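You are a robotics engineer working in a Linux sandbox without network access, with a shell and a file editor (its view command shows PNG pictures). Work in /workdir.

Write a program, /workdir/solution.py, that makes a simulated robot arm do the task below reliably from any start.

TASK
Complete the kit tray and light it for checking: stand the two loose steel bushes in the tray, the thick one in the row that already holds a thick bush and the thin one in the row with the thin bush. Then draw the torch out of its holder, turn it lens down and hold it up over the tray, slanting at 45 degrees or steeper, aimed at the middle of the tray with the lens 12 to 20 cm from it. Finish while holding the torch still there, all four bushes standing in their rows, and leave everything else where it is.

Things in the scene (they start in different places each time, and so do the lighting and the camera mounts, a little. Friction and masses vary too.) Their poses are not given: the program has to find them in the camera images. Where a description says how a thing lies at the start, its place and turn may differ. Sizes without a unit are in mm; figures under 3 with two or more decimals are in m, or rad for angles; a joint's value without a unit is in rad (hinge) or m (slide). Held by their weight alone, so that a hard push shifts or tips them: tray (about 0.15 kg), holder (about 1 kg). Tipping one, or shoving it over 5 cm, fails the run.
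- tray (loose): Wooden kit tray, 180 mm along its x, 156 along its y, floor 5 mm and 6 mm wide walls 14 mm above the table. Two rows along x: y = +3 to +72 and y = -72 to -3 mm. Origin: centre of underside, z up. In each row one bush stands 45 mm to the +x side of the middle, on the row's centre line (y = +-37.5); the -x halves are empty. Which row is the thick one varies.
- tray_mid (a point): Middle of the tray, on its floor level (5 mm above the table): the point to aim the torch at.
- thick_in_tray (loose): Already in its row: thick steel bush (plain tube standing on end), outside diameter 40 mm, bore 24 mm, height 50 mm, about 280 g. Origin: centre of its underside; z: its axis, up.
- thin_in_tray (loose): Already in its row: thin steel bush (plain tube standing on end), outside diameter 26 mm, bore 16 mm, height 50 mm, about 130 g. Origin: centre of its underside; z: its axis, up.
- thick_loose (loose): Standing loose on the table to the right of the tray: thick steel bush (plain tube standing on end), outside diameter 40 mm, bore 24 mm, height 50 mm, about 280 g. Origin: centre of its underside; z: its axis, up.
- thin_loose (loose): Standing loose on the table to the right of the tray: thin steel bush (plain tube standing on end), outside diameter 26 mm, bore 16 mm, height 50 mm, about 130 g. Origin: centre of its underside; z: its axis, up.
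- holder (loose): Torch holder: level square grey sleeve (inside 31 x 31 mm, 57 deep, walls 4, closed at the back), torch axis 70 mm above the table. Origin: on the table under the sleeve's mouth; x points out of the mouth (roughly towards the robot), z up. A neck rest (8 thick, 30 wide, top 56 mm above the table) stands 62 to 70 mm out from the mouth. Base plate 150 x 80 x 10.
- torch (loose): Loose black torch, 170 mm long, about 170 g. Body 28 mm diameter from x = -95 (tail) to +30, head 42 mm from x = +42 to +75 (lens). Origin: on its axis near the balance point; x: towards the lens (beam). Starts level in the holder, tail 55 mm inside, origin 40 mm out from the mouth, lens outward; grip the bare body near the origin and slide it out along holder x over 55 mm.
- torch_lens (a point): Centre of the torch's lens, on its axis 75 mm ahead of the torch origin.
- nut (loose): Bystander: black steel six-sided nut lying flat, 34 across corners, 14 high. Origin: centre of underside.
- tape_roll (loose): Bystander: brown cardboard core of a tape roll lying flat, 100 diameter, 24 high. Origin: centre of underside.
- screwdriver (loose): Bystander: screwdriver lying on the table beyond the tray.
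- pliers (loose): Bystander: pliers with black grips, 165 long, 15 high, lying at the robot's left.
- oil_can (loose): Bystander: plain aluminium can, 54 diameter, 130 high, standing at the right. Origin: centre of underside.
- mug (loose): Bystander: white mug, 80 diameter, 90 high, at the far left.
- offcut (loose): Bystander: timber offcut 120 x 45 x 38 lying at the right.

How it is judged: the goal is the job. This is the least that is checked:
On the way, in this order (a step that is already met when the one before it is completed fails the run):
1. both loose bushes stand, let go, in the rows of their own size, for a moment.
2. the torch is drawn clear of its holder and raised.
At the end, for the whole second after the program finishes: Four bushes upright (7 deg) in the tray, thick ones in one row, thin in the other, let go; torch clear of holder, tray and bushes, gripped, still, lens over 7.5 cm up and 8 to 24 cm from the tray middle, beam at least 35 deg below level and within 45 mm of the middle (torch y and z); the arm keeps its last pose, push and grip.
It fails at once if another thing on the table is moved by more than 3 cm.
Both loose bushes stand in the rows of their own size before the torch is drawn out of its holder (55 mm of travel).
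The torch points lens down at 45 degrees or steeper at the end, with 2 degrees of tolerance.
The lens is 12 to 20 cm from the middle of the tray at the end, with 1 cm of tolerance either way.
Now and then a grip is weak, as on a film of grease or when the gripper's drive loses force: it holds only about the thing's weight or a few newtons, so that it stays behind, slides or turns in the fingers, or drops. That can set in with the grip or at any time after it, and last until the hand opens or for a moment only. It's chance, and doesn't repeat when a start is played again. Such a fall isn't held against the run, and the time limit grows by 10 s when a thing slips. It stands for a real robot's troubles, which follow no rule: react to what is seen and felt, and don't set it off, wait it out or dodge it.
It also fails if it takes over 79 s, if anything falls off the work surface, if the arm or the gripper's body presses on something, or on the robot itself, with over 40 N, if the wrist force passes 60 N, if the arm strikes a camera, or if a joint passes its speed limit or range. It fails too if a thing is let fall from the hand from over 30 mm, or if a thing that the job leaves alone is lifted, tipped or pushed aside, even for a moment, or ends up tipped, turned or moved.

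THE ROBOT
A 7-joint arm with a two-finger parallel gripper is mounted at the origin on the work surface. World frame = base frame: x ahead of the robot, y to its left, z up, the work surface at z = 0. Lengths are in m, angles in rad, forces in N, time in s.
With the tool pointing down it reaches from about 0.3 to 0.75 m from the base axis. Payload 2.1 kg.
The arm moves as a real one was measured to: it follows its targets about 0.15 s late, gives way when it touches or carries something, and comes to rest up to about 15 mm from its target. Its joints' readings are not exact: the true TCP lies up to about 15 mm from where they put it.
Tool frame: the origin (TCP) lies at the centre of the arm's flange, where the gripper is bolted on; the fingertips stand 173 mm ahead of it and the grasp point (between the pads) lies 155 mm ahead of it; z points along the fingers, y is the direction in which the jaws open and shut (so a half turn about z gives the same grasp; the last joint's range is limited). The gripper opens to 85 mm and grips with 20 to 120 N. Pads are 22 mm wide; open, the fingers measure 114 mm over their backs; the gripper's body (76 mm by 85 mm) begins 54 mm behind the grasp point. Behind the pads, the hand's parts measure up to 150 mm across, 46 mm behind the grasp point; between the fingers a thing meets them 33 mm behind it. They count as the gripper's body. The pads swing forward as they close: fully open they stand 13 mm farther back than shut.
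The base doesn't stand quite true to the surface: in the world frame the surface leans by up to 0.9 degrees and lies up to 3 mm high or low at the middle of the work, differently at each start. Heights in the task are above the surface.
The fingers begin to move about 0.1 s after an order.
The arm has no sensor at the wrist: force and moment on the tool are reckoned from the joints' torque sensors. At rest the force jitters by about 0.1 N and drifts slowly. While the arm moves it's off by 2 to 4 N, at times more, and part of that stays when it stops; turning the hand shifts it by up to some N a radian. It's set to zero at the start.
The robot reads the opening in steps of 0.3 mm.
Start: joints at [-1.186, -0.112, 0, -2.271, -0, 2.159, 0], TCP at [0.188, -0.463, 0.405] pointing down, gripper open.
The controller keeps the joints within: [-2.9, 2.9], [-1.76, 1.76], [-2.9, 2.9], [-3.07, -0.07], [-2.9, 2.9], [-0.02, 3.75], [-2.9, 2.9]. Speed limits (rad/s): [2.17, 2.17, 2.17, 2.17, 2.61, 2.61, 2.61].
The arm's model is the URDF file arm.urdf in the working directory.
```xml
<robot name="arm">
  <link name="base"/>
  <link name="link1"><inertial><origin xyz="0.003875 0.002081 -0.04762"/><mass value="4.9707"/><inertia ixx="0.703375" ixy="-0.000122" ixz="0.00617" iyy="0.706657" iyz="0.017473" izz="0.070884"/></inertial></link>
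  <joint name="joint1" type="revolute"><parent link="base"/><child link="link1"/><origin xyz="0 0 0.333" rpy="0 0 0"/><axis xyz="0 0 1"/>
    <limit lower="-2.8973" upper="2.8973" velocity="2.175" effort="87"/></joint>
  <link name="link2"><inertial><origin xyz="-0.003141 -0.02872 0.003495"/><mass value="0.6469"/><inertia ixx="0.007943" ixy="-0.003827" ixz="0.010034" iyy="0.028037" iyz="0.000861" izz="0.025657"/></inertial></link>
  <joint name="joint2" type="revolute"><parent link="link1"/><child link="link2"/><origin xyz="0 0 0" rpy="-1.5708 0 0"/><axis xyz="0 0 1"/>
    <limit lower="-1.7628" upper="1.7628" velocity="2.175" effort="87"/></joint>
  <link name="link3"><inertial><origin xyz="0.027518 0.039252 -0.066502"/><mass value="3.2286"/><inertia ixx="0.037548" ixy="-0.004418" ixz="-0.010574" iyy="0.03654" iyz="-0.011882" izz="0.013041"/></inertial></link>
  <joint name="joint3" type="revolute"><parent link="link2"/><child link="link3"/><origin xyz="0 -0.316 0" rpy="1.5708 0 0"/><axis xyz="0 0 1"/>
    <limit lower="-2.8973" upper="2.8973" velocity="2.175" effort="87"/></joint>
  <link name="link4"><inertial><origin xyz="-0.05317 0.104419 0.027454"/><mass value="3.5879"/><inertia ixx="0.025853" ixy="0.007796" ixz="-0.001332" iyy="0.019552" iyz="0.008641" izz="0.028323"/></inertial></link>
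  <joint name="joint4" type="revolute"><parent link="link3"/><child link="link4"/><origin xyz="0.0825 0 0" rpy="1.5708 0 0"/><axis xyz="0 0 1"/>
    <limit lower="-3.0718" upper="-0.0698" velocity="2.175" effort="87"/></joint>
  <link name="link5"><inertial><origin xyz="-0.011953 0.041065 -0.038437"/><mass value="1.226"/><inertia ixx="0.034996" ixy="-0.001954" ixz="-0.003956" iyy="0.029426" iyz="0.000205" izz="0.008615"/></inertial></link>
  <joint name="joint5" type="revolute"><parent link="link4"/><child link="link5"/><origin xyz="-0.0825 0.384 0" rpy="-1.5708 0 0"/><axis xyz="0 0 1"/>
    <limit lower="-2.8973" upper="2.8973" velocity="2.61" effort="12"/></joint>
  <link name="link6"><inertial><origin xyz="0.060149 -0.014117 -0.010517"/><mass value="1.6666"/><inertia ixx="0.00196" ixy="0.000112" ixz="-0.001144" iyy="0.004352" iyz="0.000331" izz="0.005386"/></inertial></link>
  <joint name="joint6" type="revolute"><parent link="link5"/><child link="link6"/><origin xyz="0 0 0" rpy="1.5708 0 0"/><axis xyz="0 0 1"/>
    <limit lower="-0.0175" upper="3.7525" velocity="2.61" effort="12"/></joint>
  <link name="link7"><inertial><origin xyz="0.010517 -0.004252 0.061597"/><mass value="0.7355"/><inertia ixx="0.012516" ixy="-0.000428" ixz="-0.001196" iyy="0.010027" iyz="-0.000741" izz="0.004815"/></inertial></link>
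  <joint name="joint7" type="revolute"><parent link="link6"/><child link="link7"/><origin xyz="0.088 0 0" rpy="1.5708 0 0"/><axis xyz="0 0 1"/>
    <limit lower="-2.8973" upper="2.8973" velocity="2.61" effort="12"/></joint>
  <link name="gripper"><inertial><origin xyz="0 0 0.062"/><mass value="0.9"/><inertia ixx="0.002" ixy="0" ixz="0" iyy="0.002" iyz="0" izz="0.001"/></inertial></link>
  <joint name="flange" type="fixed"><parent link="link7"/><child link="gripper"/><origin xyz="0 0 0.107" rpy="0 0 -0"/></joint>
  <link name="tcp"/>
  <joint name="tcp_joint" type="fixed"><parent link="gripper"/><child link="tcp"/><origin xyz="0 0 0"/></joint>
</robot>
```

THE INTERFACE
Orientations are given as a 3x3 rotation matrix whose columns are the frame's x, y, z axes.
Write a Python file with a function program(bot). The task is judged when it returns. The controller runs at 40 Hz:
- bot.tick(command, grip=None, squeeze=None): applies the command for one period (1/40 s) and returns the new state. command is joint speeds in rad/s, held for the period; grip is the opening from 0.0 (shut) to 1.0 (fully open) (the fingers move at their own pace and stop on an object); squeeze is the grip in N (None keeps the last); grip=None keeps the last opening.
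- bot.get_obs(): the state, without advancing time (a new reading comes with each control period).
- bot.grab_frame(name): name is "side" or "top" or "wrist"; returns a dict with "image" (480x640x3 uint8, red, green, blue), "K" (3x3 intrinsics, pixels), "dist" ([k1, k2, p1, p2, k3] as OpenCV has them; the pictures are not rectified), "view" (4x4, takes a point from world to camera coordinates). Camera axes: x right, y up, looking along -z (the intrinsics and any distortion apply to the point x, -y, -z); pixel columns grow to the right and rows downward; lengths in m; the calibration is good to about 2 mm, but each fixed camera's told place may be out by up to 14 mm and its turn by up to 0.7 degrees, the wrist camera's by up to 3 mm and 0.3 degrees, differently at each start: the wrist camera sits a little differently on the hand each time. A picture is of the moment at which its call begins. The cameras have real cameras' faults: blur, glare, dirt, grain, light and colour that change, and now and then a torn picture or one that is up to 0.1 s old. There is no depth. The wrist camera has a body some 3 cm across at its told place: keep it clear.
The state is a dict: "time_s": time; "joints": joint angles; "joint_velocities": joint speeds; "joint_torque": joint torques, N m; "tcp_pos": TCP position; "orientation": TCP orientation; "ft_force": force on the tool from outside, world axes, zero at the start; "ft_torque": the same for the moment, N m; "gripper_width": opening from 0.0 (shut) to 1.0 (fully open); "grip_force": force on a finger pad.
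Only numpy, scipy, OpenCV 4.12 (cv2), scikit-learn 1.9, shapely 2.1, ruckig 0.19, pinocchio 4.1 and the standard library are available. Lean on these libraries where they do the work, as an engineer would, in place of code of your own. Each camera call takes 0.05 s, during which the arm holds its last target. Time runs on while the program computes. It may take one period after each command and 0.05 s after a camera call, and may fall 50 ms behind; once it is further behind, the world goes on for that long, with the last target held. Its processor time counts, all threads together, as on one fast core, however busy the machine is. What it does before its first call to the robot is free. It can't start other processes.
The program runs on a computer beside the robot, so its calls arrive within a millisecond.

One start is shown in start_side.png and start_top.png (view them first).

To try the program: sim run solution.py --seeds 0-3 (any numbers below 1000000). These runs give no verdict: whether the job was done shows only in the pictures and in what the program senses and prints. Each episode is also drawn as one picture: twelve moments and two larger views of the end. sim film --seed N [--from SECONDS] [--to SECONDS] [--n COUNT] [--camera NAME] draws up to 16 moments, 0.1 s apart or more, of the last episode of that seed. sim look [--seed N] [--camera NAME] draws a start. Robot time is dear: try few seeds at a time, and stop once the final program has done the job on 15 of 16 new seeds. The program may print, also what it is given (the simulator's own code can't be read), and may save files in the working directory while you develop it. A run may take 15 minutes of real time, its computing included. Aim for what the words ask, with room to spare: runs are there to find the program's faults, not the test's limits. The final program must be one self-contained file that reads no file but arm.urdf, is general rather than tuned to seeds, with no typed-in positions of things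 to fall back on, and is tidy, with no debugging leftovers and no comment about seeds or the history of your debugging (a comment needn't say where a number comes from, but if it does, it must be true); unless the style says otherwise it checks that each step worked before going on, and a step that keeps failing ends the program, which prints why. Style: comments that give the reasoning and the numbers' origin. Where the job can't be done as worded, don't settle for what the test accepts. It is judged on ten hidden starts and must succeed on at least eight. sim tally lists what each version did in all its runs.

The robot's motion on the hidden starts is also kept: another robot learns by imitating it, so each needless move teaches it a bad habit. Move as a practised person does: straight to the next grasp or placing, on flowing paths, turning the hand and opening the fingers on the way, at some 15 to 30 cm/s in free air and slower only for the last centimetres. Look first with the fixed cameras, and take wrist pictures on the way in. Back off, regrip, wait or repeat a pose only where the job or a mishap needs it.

View /workdir/start_side.png

View /workdir/start_top.png

```bash
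cd /workdir; ls -la; sim --help; cat arm.urdf | head -5; nproc; python3 -V
```

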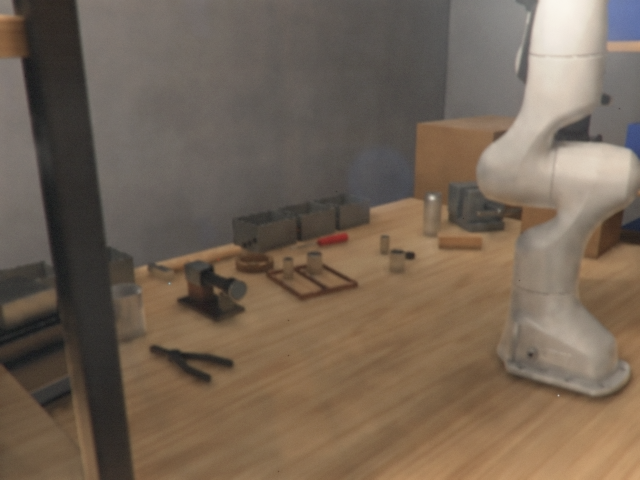

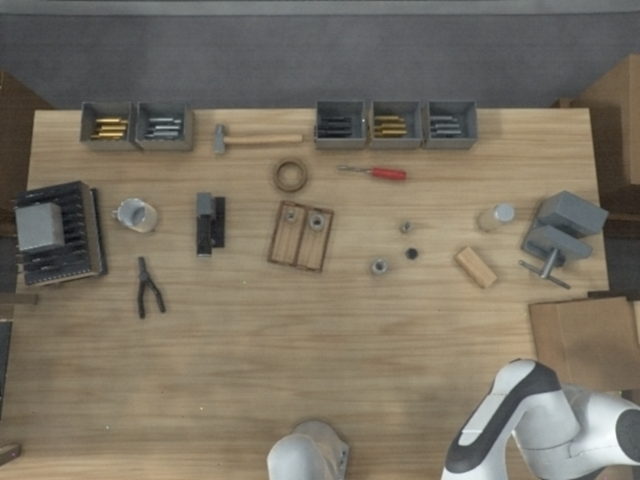

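```text
total 684
drwxr-xr-x  3 agent agent   4096 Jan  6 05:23 .
drwxr-xr-x 23 root  root    4096 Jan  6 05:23 ..
-rw-r--r--  1 agent agent   3558 Jan  1  1970 arm.urdf
drwxr-xr-x  2 agent agent   4096 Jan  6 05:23 pics
-rw-r--r--  1 agent agent 358908 Jan  1  1970 start_side.png
-rw-r--r--  1 agent agent 323287 Jan  1  1970 start_top.png
usage: sim [-h] {run,look,film,tally} ...

positional arguments:
  {run,look,film,tally}

options:
  -h, --help            show this help message and exit
<robot name="arm">
  <link name="base"/>
  <link name="link1"><inertial><origin xyz="0.003875 0.002081 -0.04762"/><mass value="4.9707"/><inertia ixx="0.703375" ixy="-0.000122" ixz="0.00617" iyy="0.706657" iyz="0.017473" izz="0.070884"/></inertial></link>
  <joint name="joint1" type="revolute"><parent link="base"/><child link="link1"/><origin xyz="0 0 0.333" rpy="0 0 0"/><axis xyz="0 0 1"/>
    <limit lower="-2.8973" upper="2.8973" velocity="2.175" effort="87"/></joint>
4
Python 3.13.15
```

```bash
cd /workdir; for c in run look film tally; do sim $c --help; done; ls pics; python3 -c "import cv2,pinocchio,ruckig,scipy;print(cv2.__version__)"; python3 -c "import matplotlib"; pip list 2>/dev/null
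```

```text
usage: sim run [-h] [--seeds SEEDS] [--film] program

positional arguments:
  program

options:
  -h, --help     show this help message and exit
  --seeds SEEDS
  --film
usage: sim look [-h] [--seed SEED] [--camera CAMERA]

options:
  -h, --help       show this help message and exit
  --seed SEED
  --camera CAMERA
usage: sim film [-h] [--seed SEED] [--from START] [--to STOP] [--n N]
                [--camera CAMERA]

options:
  -h, --help       show this help message and exit
  --seed SEED
  --from START
  --to STOP
  --n N
  --camera CAMERA
usage: sim tally [-h] [program]

positional arguments:
  program

options:
  -h, --help  show this help message and exit
4.12.0
Traceback (most recent call last):
  File "<string>", line 1, in <module>
    import matplotlib
ModuleNotFoundError: No module named 'matplotlib'
```

```bash
cd /workdir; mkdir -p dev data; cat > dev/probe0.py <<'E'
import numpy as np, pickle, time, os, glob
def program(bot):
    o=bot.get_obs()
    fr={n:[bot.grab_frame(n) for _ in range(2 if n!='wrist' else 1)] for n in ('top','side','wrist')}
    k=len(glob.glob('/workdir/data/s*.pkl'))
    pickle.dump((o,fr),open('/workdir/data/s%d_%d.pkl'%(time.time()*1000%1e9,os.getpid()),'wb'))
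    np.set_printoptions(precision=4,suppress=True)
    print(o)
    for n in fr:
        f=fr[n][0]; print(n,f.keys(),f['K'],f['dist'],np.linalg.inv(f['view']),sep='\n')
    print(bot.get_obs()['time_s'])
E
time sim run dev/probe0.py --seeds 0; ls data pics
```

```text
seed 0: ran (1.55 s)
  peaks (forces smoothed over 0.04 s; joint_speed as a share of its limit): {'wrist_N': 0.06, 'joint_speed': 0.0}
  printed:
    {'time_s': 0.0, 'joints': array([-1.186 , -0.1091,  0.    , -2.2703, -0.    ,  2.1593,  0.    ]), 'joint_velocities': array([-0.001 ,  0.0007, -0.0011,  0.0002,  0.0002,  0.0007,  0.0002]), 'joint_torque': array([ -0.0848, -26.5336,  -0.2018,  22.6966,   0.5781,   2.5022,
            -0.0432]), 'tcp_pos': array([ 0.1878, -0.4637,  0.4037]), 'orientation': array([[ 0.3754, -0.9269, -0.0007],
           [-0.9269, -0.3754,  0.0018],
           [-0.0019,  0.    , -1.    ]]), 'ft_force': array([0., 0., 0.]), 'ft_torque': array([-0.003 , -0.0019, -0.0045]), 'grip_force': 0.0, 'gripper_width': 1.0008196721311475}
    top
    dict_keys(['image', 'K', 'dist', 'view'])
    [[425.88   0.   319.5 ]
     [  0.   425.88 239.5 ]
     [  0.     0.     1.  ]]
    [-0.05  0.06  0.    0.    0.  ]
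    [[-0.013   0.9845 -0.1747  0.3848]
     [-0.9999 -0.014  -0.0048 -0.0224]
     [-0.0072  0.1747  0.9846  1.2002]
     [ 0.      0.      0.      1.    ]]
    side
    dict_keys(['image', 'K', 'dist', 'view'])
    [[609.3333   0.     327.2333]
     [  0.     609.3333 253.1   ]
     [  0.       0.       1.    ]]
    [-0.0038  0.      0.      0.      0.    ]
    [[-0.6858  0.2406 -0.6868 -0.4395]
     [-0.7277 -0.2115  0.6525  0.9569]
     [ 0.0117  0.9473  0.3201  0.5288]
     [ 0.      0.      0.      1.    ]]
    wrist
    dict_keys(['image', 'K', 'dist', 'view'])
    [[434.16     0.     319.5   ]
     [  0.     435.4267 239.5   ]
     [  0.       0.       1.    ]]
    [-0.0809  0.06    0.      0.      0.    ]
    [[ 0.9269 -0.359  -0.1095  0.1809]
     [ 0.3753  0.887   0.269  -0.3851]
     [ 0.0006 -0.2905  0.9569  0.3725]
     [ 0.      0.      0.      1.    ]]
    0.25
1 run
data:
s213077315_955.pkl

pics:

real	0m4.939s
user	0m0.018s
sys	0m0.007s
```

```bash
cd /workdir; rm data/*; cat > dev/probe0.py <<'E'
import numpy as np, pickle, time, os, glob
def program(bot):
    o=bot.get_obs()
    fr={n:[bot.grab_frame(n) for _ in range(3 if n!='wrist' else 1)] for n in ('top','side','wrist')}
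    k='%d_%d'%(time.time()*1000%1e9,os.getpid())
    pickle.dump((o,fr),open('/workdir/data/s%s.pkl'%k,'wb'))
    print('FILE',k)
E
sim run dev/probe0.py --seeds 0-11 | tee /tmp/o; python3 - <<'E'
import re,os
t=open('/tmp/o').read()
for s,k in re.findall(r'seed (\d+):.*?FILE (\S+)',t,re.S): os.rename(f'/workdir/data/s{k}.pkl',f'/workdir/data/start{s}.pkl')
E
ls . data pics
```

```text
seed 0: ran (1.65 s)
  peaks (forces smoothed over 0.04 s; joint_speed as a share of its limit): {'wrist_N': 0.06, 'joint_speed': 0.0}
  printed:
    FILE 213088759_1227
seed 1: ran (1.65 s)
  peaks (forces smoothed over 0.04 s; joint_speed as a share of its limit): {'wrist_N': 0.06, 'joint_speed': 0.0}
  printed:
    FILE 213090680_1231
seed 2: ran (1.65 s)
  peaks (forces smoothed over 0.04 s; joint_speed as a share of its limit): {'wrist_N': 0.04, 'joint_speed': 0.0}
  printed:
    FILE 213090711_1229
seed 3: ran (1.65 s)
  peaks (forces smoothed over 0.04 s; joint_speed as a share of its limit): {'wrist_N': 0.09, 'joint_speed': 0.0}
  printed:
    FILE 213090574_1228
seed 4: ran (1.65 s)
  peaks (forces smoothed over 0.04 s; joint_speed as a share of its limit): {'wrist_N': 0.09, 'joint_speed': 0.0}
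  printed:
    FILE 213095057_2255
seed 5: ran (1.65 s)
  peaks (forces smoothed over 0.04 s; joint_speed as a share of its limit): {'wrist_N': 0.05, 'joint_speed': 0.0}
  printed:
    FILE 213097321_2455
seed 6: ran (1.65 s)
  peaks (forces smoothed over 0.04 s; joint_speed as a share of its limit): {'wrist_N': 0.07, 'joint_speed': 0.0}
  printed:
    FILE 213097417_2458
seed 7: ran (1.65 s)
  peaks (forces smoothed over 0.04 s; joint_speed as a share of its limit): {'wrist_N': 0.06, 'joint_speed': 0.0}
  printed:
    FILE 213097520_2461
seed 8: ran (1.65 s)
  peaks (forces smoothed over 0.04 s; joint_speed as a share of its limit): {'wrist_N': 0.05, 'joint_speed': 0.0}
  printed:
    FILE 213101399_3466
seed 9: ran (1.65 s)
  peaks (forces smoothed over 0.04 s; joint_speed as a share of its limit): {'wrist_N': 0.07, 'joint_speed': 0.0}
  printed:
    FILE 213103767_3828
seed 10: ran (1.65 s)
  peaks (forces smoothed over 0.04 s; joint_speed as a share of its limit): {'wrist_N': 0.09, 'joint_speed': 0.0}
  printed:
    FILE 213103640_3829
seed 11: ran (1.65 s)
  peaks (forces smoothed over 0.04 s; joint_speed as a share of its limit): {'wrist_N': 0.04, 'joint_speed': 0.0}
  printed:
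    FILE 213103750_3834
12 run
.:
arm.urdf
data
dev
pics
start_side.png
start_top.png

data:
start0.pkl
start1.pkl
start10.pkl
start11.pkl
start2.pkl
start3.pkl
start4.pkl
start5.pkl
start6.pkl
start7.pkl
start8.pkl
start9.pkl

pics:
```

```bash
cd /workdir; cat > dev/c.py <<'E'
import numpy as np, pickle, cv2
np.set_printoptions(precision=4,suppress=True,linewidth=170)
def load(s): return pickle.load(open(f'/workdir/data/start{s}.pkl','rb'))
def save(n,im): cv2.imwrite('/tmp/'+n+'.png',im[...,::-1] if im.ndim==3 else im)
def grid(ims,c):
    ims=list(ims)
    while len(ims)%c: ims.append(np.zeros_like(ims[0]))
    return np.vstack([np.hstack(ims[i:i+c]) for i in range(0,len(ims),c)])
E
cd dev; python3 - <<'E'
from c import *
up=lambda a,k: cv2.resize(a,None,fx=k,fy=k,interpolation=cv2.INTER_CUBIC)
save('a',grid([up(load(s)[1]['top'][0]['image'][130:340,120:540],2) for s in range(6)],2))
save('b',grid([up(load(s)[1]['top'][0]['image'][130:340,120:540],2) for s in range(6,12)],2))
save('c',grid([up(load(s)[1]['side'][0]['image'][170:380,100:520],2) for s in range(6)],2))
save('d',grid([load(s)[1]['wrist'][0]['image'] for s in range(4)],2))
for s in range(6):
    o,f=load(s)
    T=np.eye(4);T[:3,:3]=o['orientation'];T[:3,3]=o['tcp_pos']
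    print(np.linalg.inv(T)@np.linalg.inv(f['wrist'][0]['view']), np.linalg.inv(f['top'][0]['view'])[:3,3],np.linalg.inv(f['side'][0]['view'])[:3,3],f['wrist'][0]['K'][0],f['top'][0]['K'][0])
E
```

View /tmp/a.png

View /tmp/b.png

View /tmp/c.png

View /tmp/d.png

```text
[[ 0.     -0.9563 -0.2923 -0.0755]
 [-1.     -0.0002  0.0005 -0.0231]
 [-0.0006  0.2923 -0.9563  0.0313]
 [ 0.      0.      0.      1.    ]] [ 0.3848 -0.0224  1.2002] [-0.4395  0.9569  0.5288] [434.16   0.   319.5 ] [425.88   0.   319.5 ]
[[ 0.0001 -0.9563 -0.2923 -0.0755]
 [-1.     -0.0002  0.0005 -0.0231]
 [-0.0006  0.2923 -0.9563  0.0313]
 [ 0.      0.      0.      1.    ]] [0.3722 0.0023 1.2147] [-0.4332  0.9752  0.5448] [434.16   0.   319.5 ] [425.88   0.   319.5 ]
[[ 0.0001 -0.9563 -0.2923 -0.0755]
 [-1.     -0.0002  0.0005 -0.0231]
 [-0.0006  0.2923 -0.9563  0.0313]
 [ 0.      0.      0.      1.    ]] [0.3723 0.0016 1.2255] [-0.4429  0.9778  0.5633] [434.16   0.   319.5 ] [425.88   0.   319.5 ]
[[ 0.     -0.9563 -0.2923 -0.0755]
 [-1.     -0.0002  0.0005 -0.0231]
 [-0.0006  0.2923 -0.9563  0.0313]
 [ 0.      0.      0.      1.    ]] [ 0.3695 -0.0072  1.2205] [-0.468   0.9905  0.5087] [434.16   0.   319.5 ] [425.88   0.   319.5 ]
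[[ 0.0001 -0.9563 -0.2923 -0.0755]
 [-1.     -0.0002  0.0005 -0.0231]
 [-0.0006  0.2923 -0.9563  0.0313]
 [ 0.      0.      0.      1.    ]] [ 0.3705 -0.0098  1.217 ] [-0.4197  0.9463  0.5572] [434.16   0.   319.5 ] [425.88   0.   319.5 ]
[[ 0.0001 -0.9563 -0.2923 -0.0755]
 [-1.     -0.0002  0.0005 -0.0231]
 [-0.0006  0.2923 -0.9563  0.0313]
 [ 0.      0.      0.      1.    ]] [ 0.3716 -0.005   1.2015] [-0.4611  0.9636  0.555 ] [434.16   0.   319.5 ] [425.88   0.   319.5 ]
```

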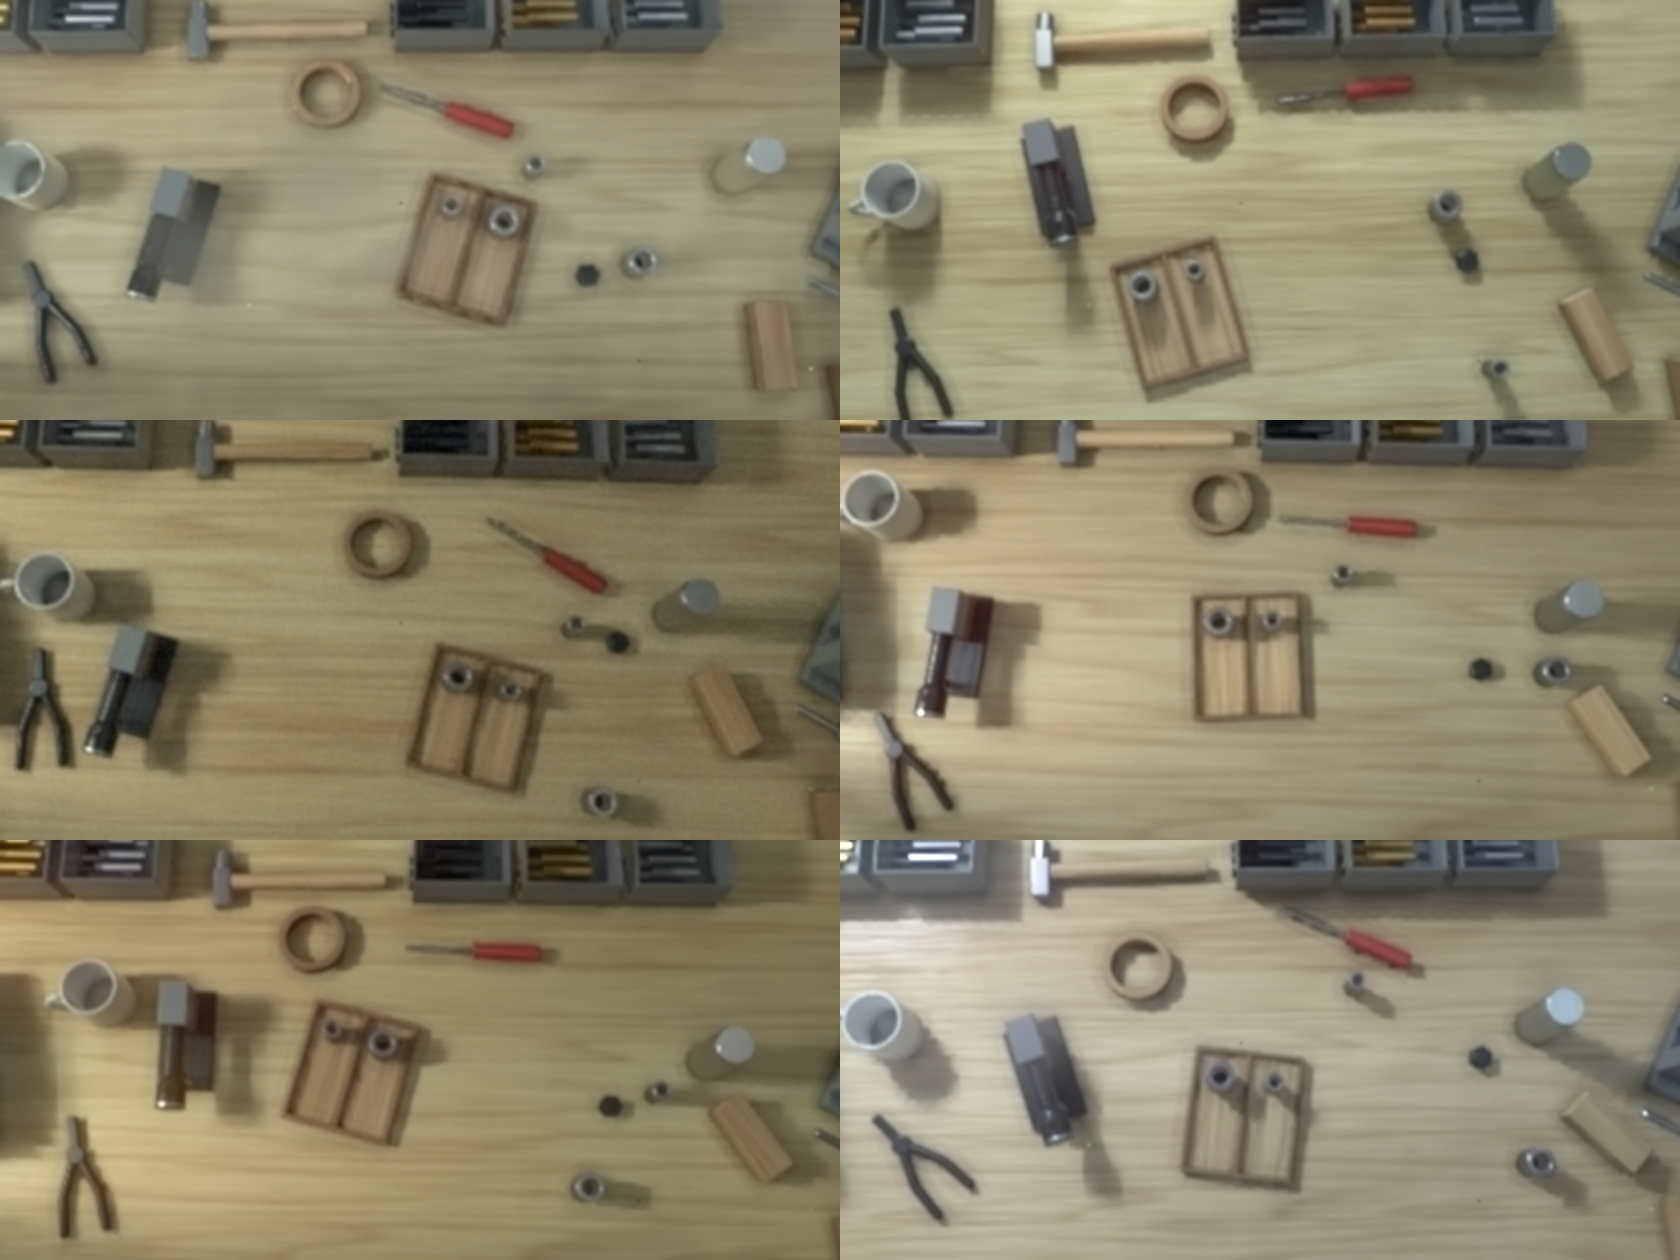

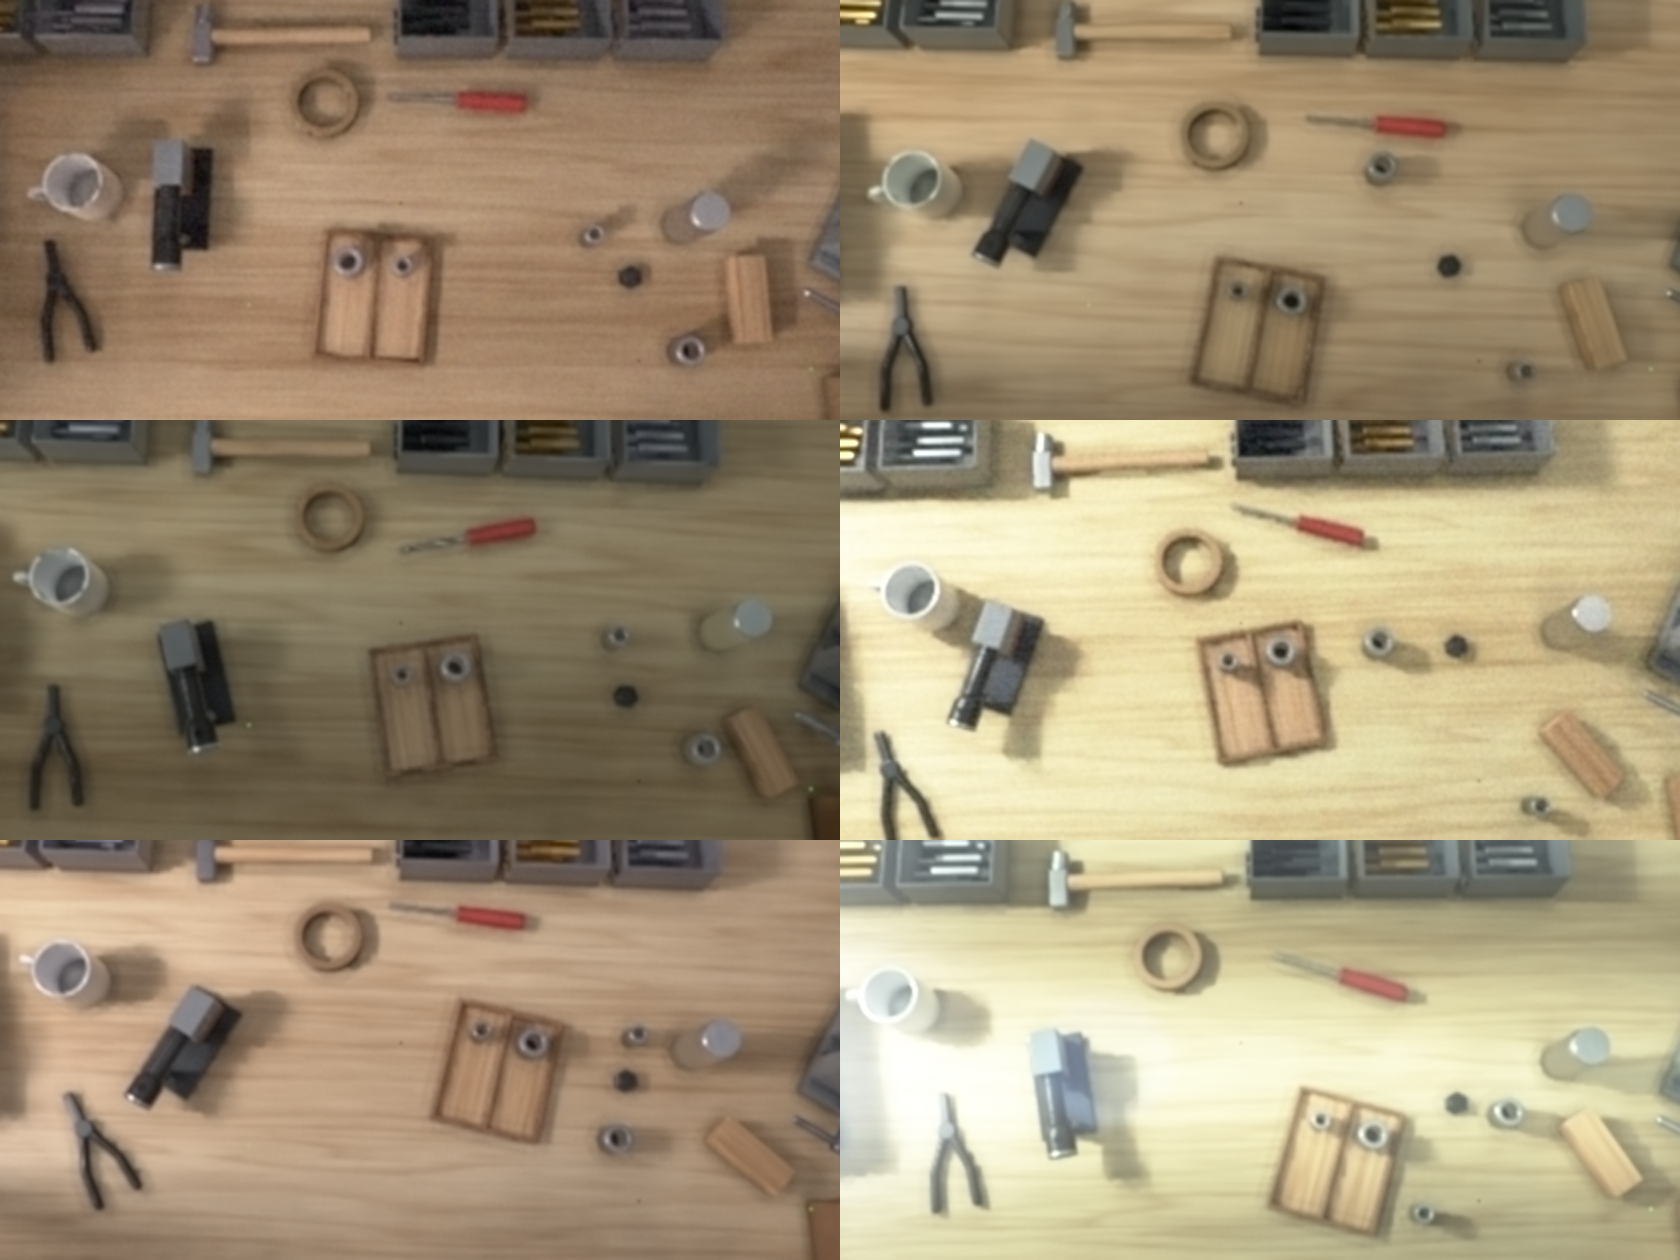

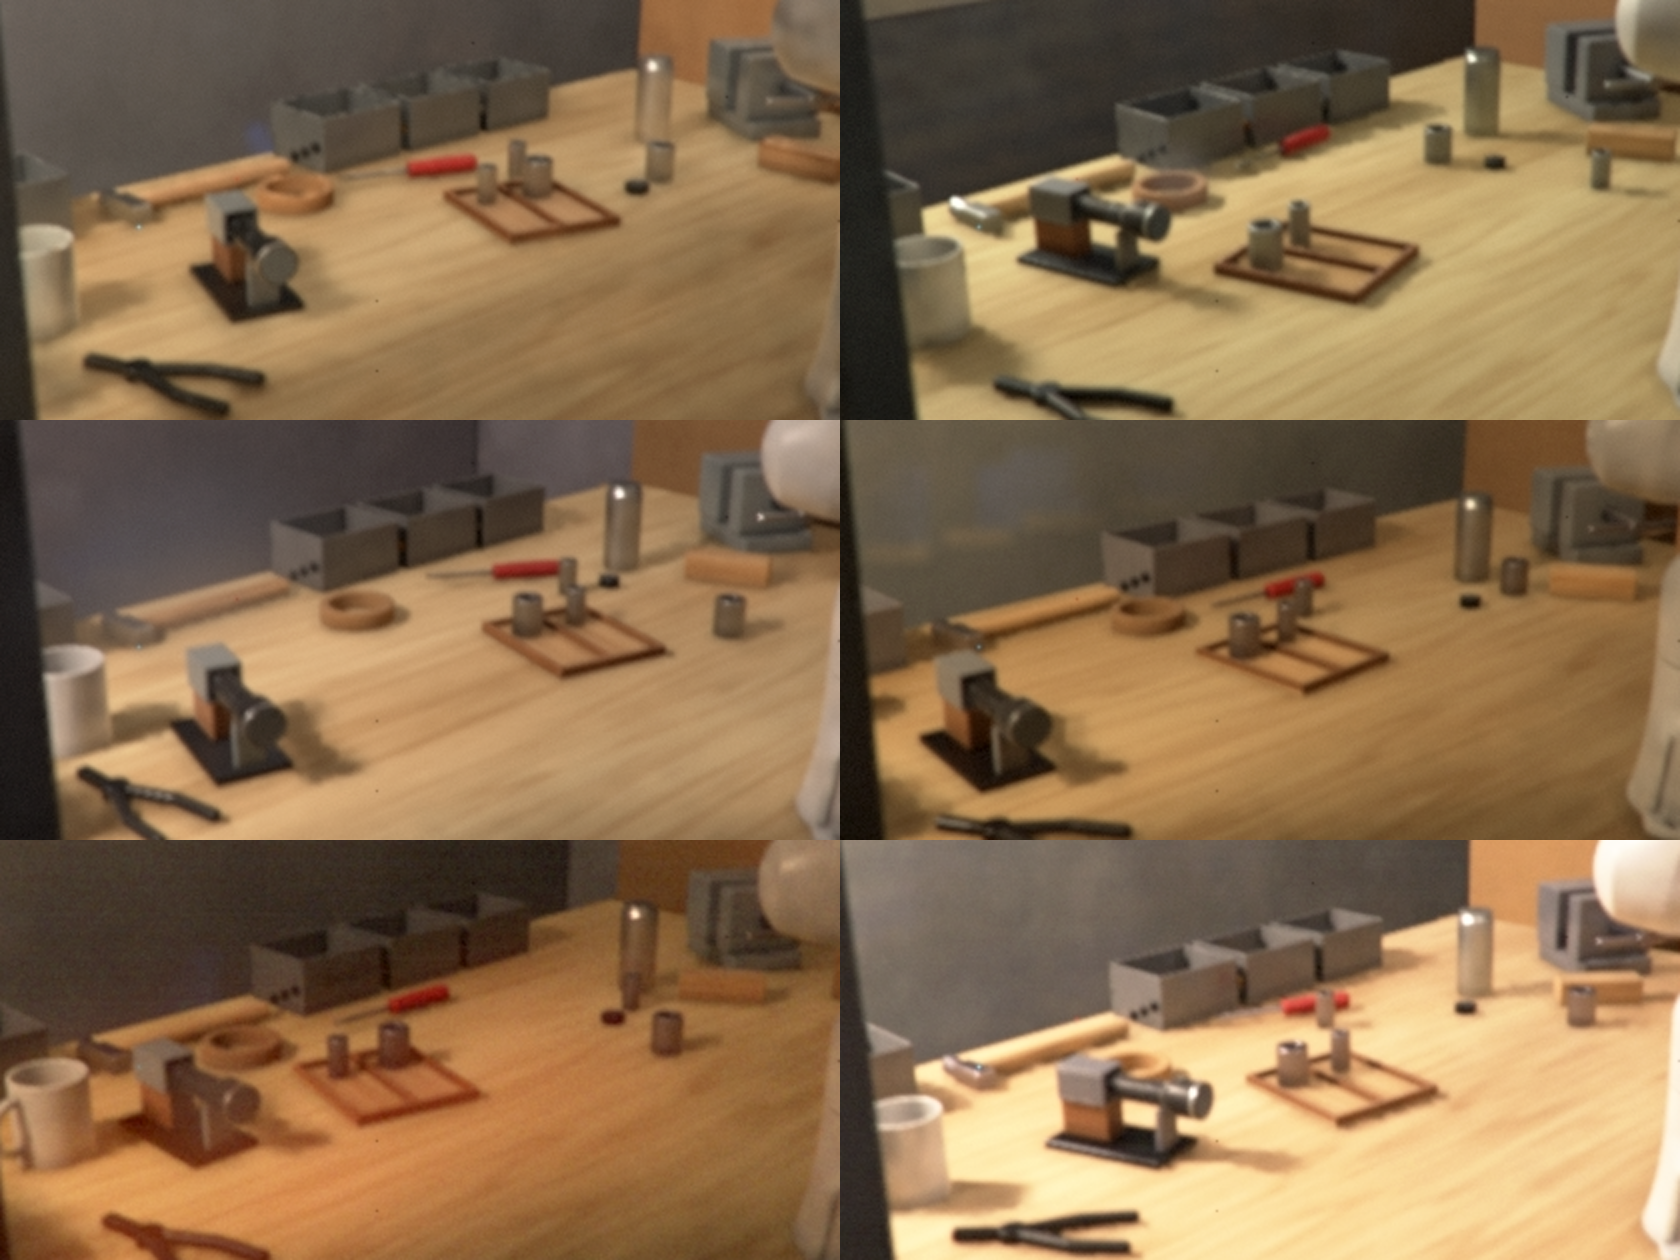

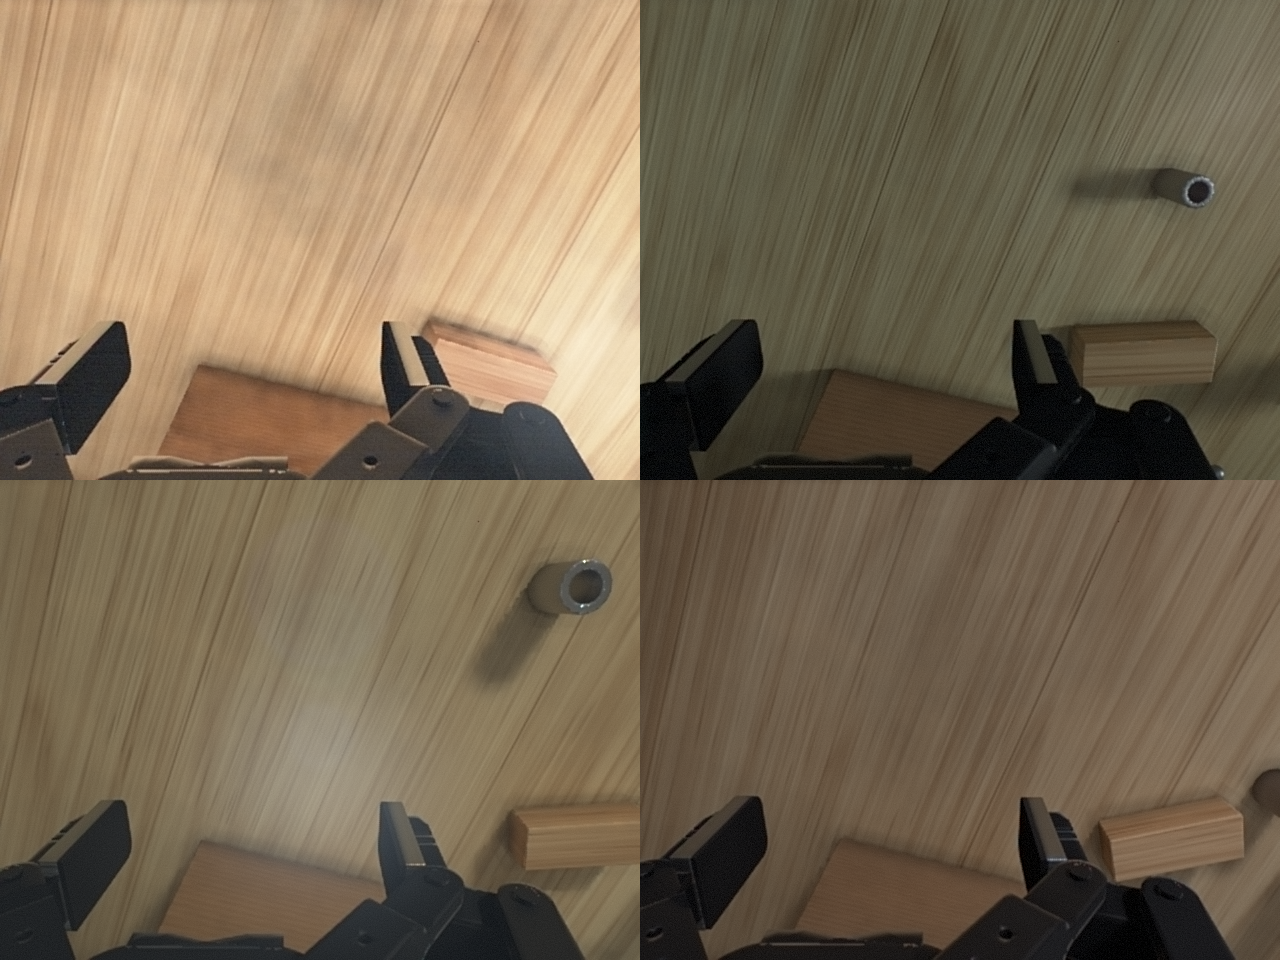

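```bash
cd /workdir/dev; cat >> c.py <<'E'
def project(f,P):
    P=np.asarray(P,float); c=P@f['view'][:3,:3].T+f['view'][:3,3]
    x=c[...,0]/-c[...,2]; y=c[...,1]/c[...,2]
    r=x*x+y*y; k=f['dist']; s=1+r*(k[0]+r*(k[1]+r*k[4]))
    K=f['K']; return np.stack([K[0,0]*x*s+K[0,2],K[1,1]*y*s+K[1,2]],-1)
def plan(f,z,res=0.002,x=(0.25,0.85),y=(-0.6,0.6),im=None):
    X,Y=np.meshgrid(np.arange(x[1],x[0],-res),np.arange(y[1],y[0],-res),indexing='ij')
    uv=project(f,np.stack([X,Y,0*X+z],-1)).astype(np.float32)
    return cv2.remap(f['image'] if im is None else im,uv,None,cv2.INTER_CUBIC)
E
python3 - <<'E'
from c import *
out=[]
for s in [0,2,4,7,8,9,11]:
    f=load(s)[1]['top']
    im=np.median([a['image'] for a in f],0).astype(np.uint8)
    p=plan(f[0],0.05,im=im,x=(0.3,0.8),y=(-0.55,0.5))
    L=np.log(p.astype(np.float32)+8)
    bg=np.log(cv2.medianBlur(p,81).astype(np.float32)+8)
    D=L-bg
    a=D[...,2]-D[...,0]; b=D[...,0]-D[...,1]
    g=lambda a,k:np.dstack([np.clip(128+a*k,0,255).astype(np.uint8)]*3)
    out+=[p,g(a,300),g(b,600)]
save('a',grid(out,3))
E
```

View /tmp/a.png

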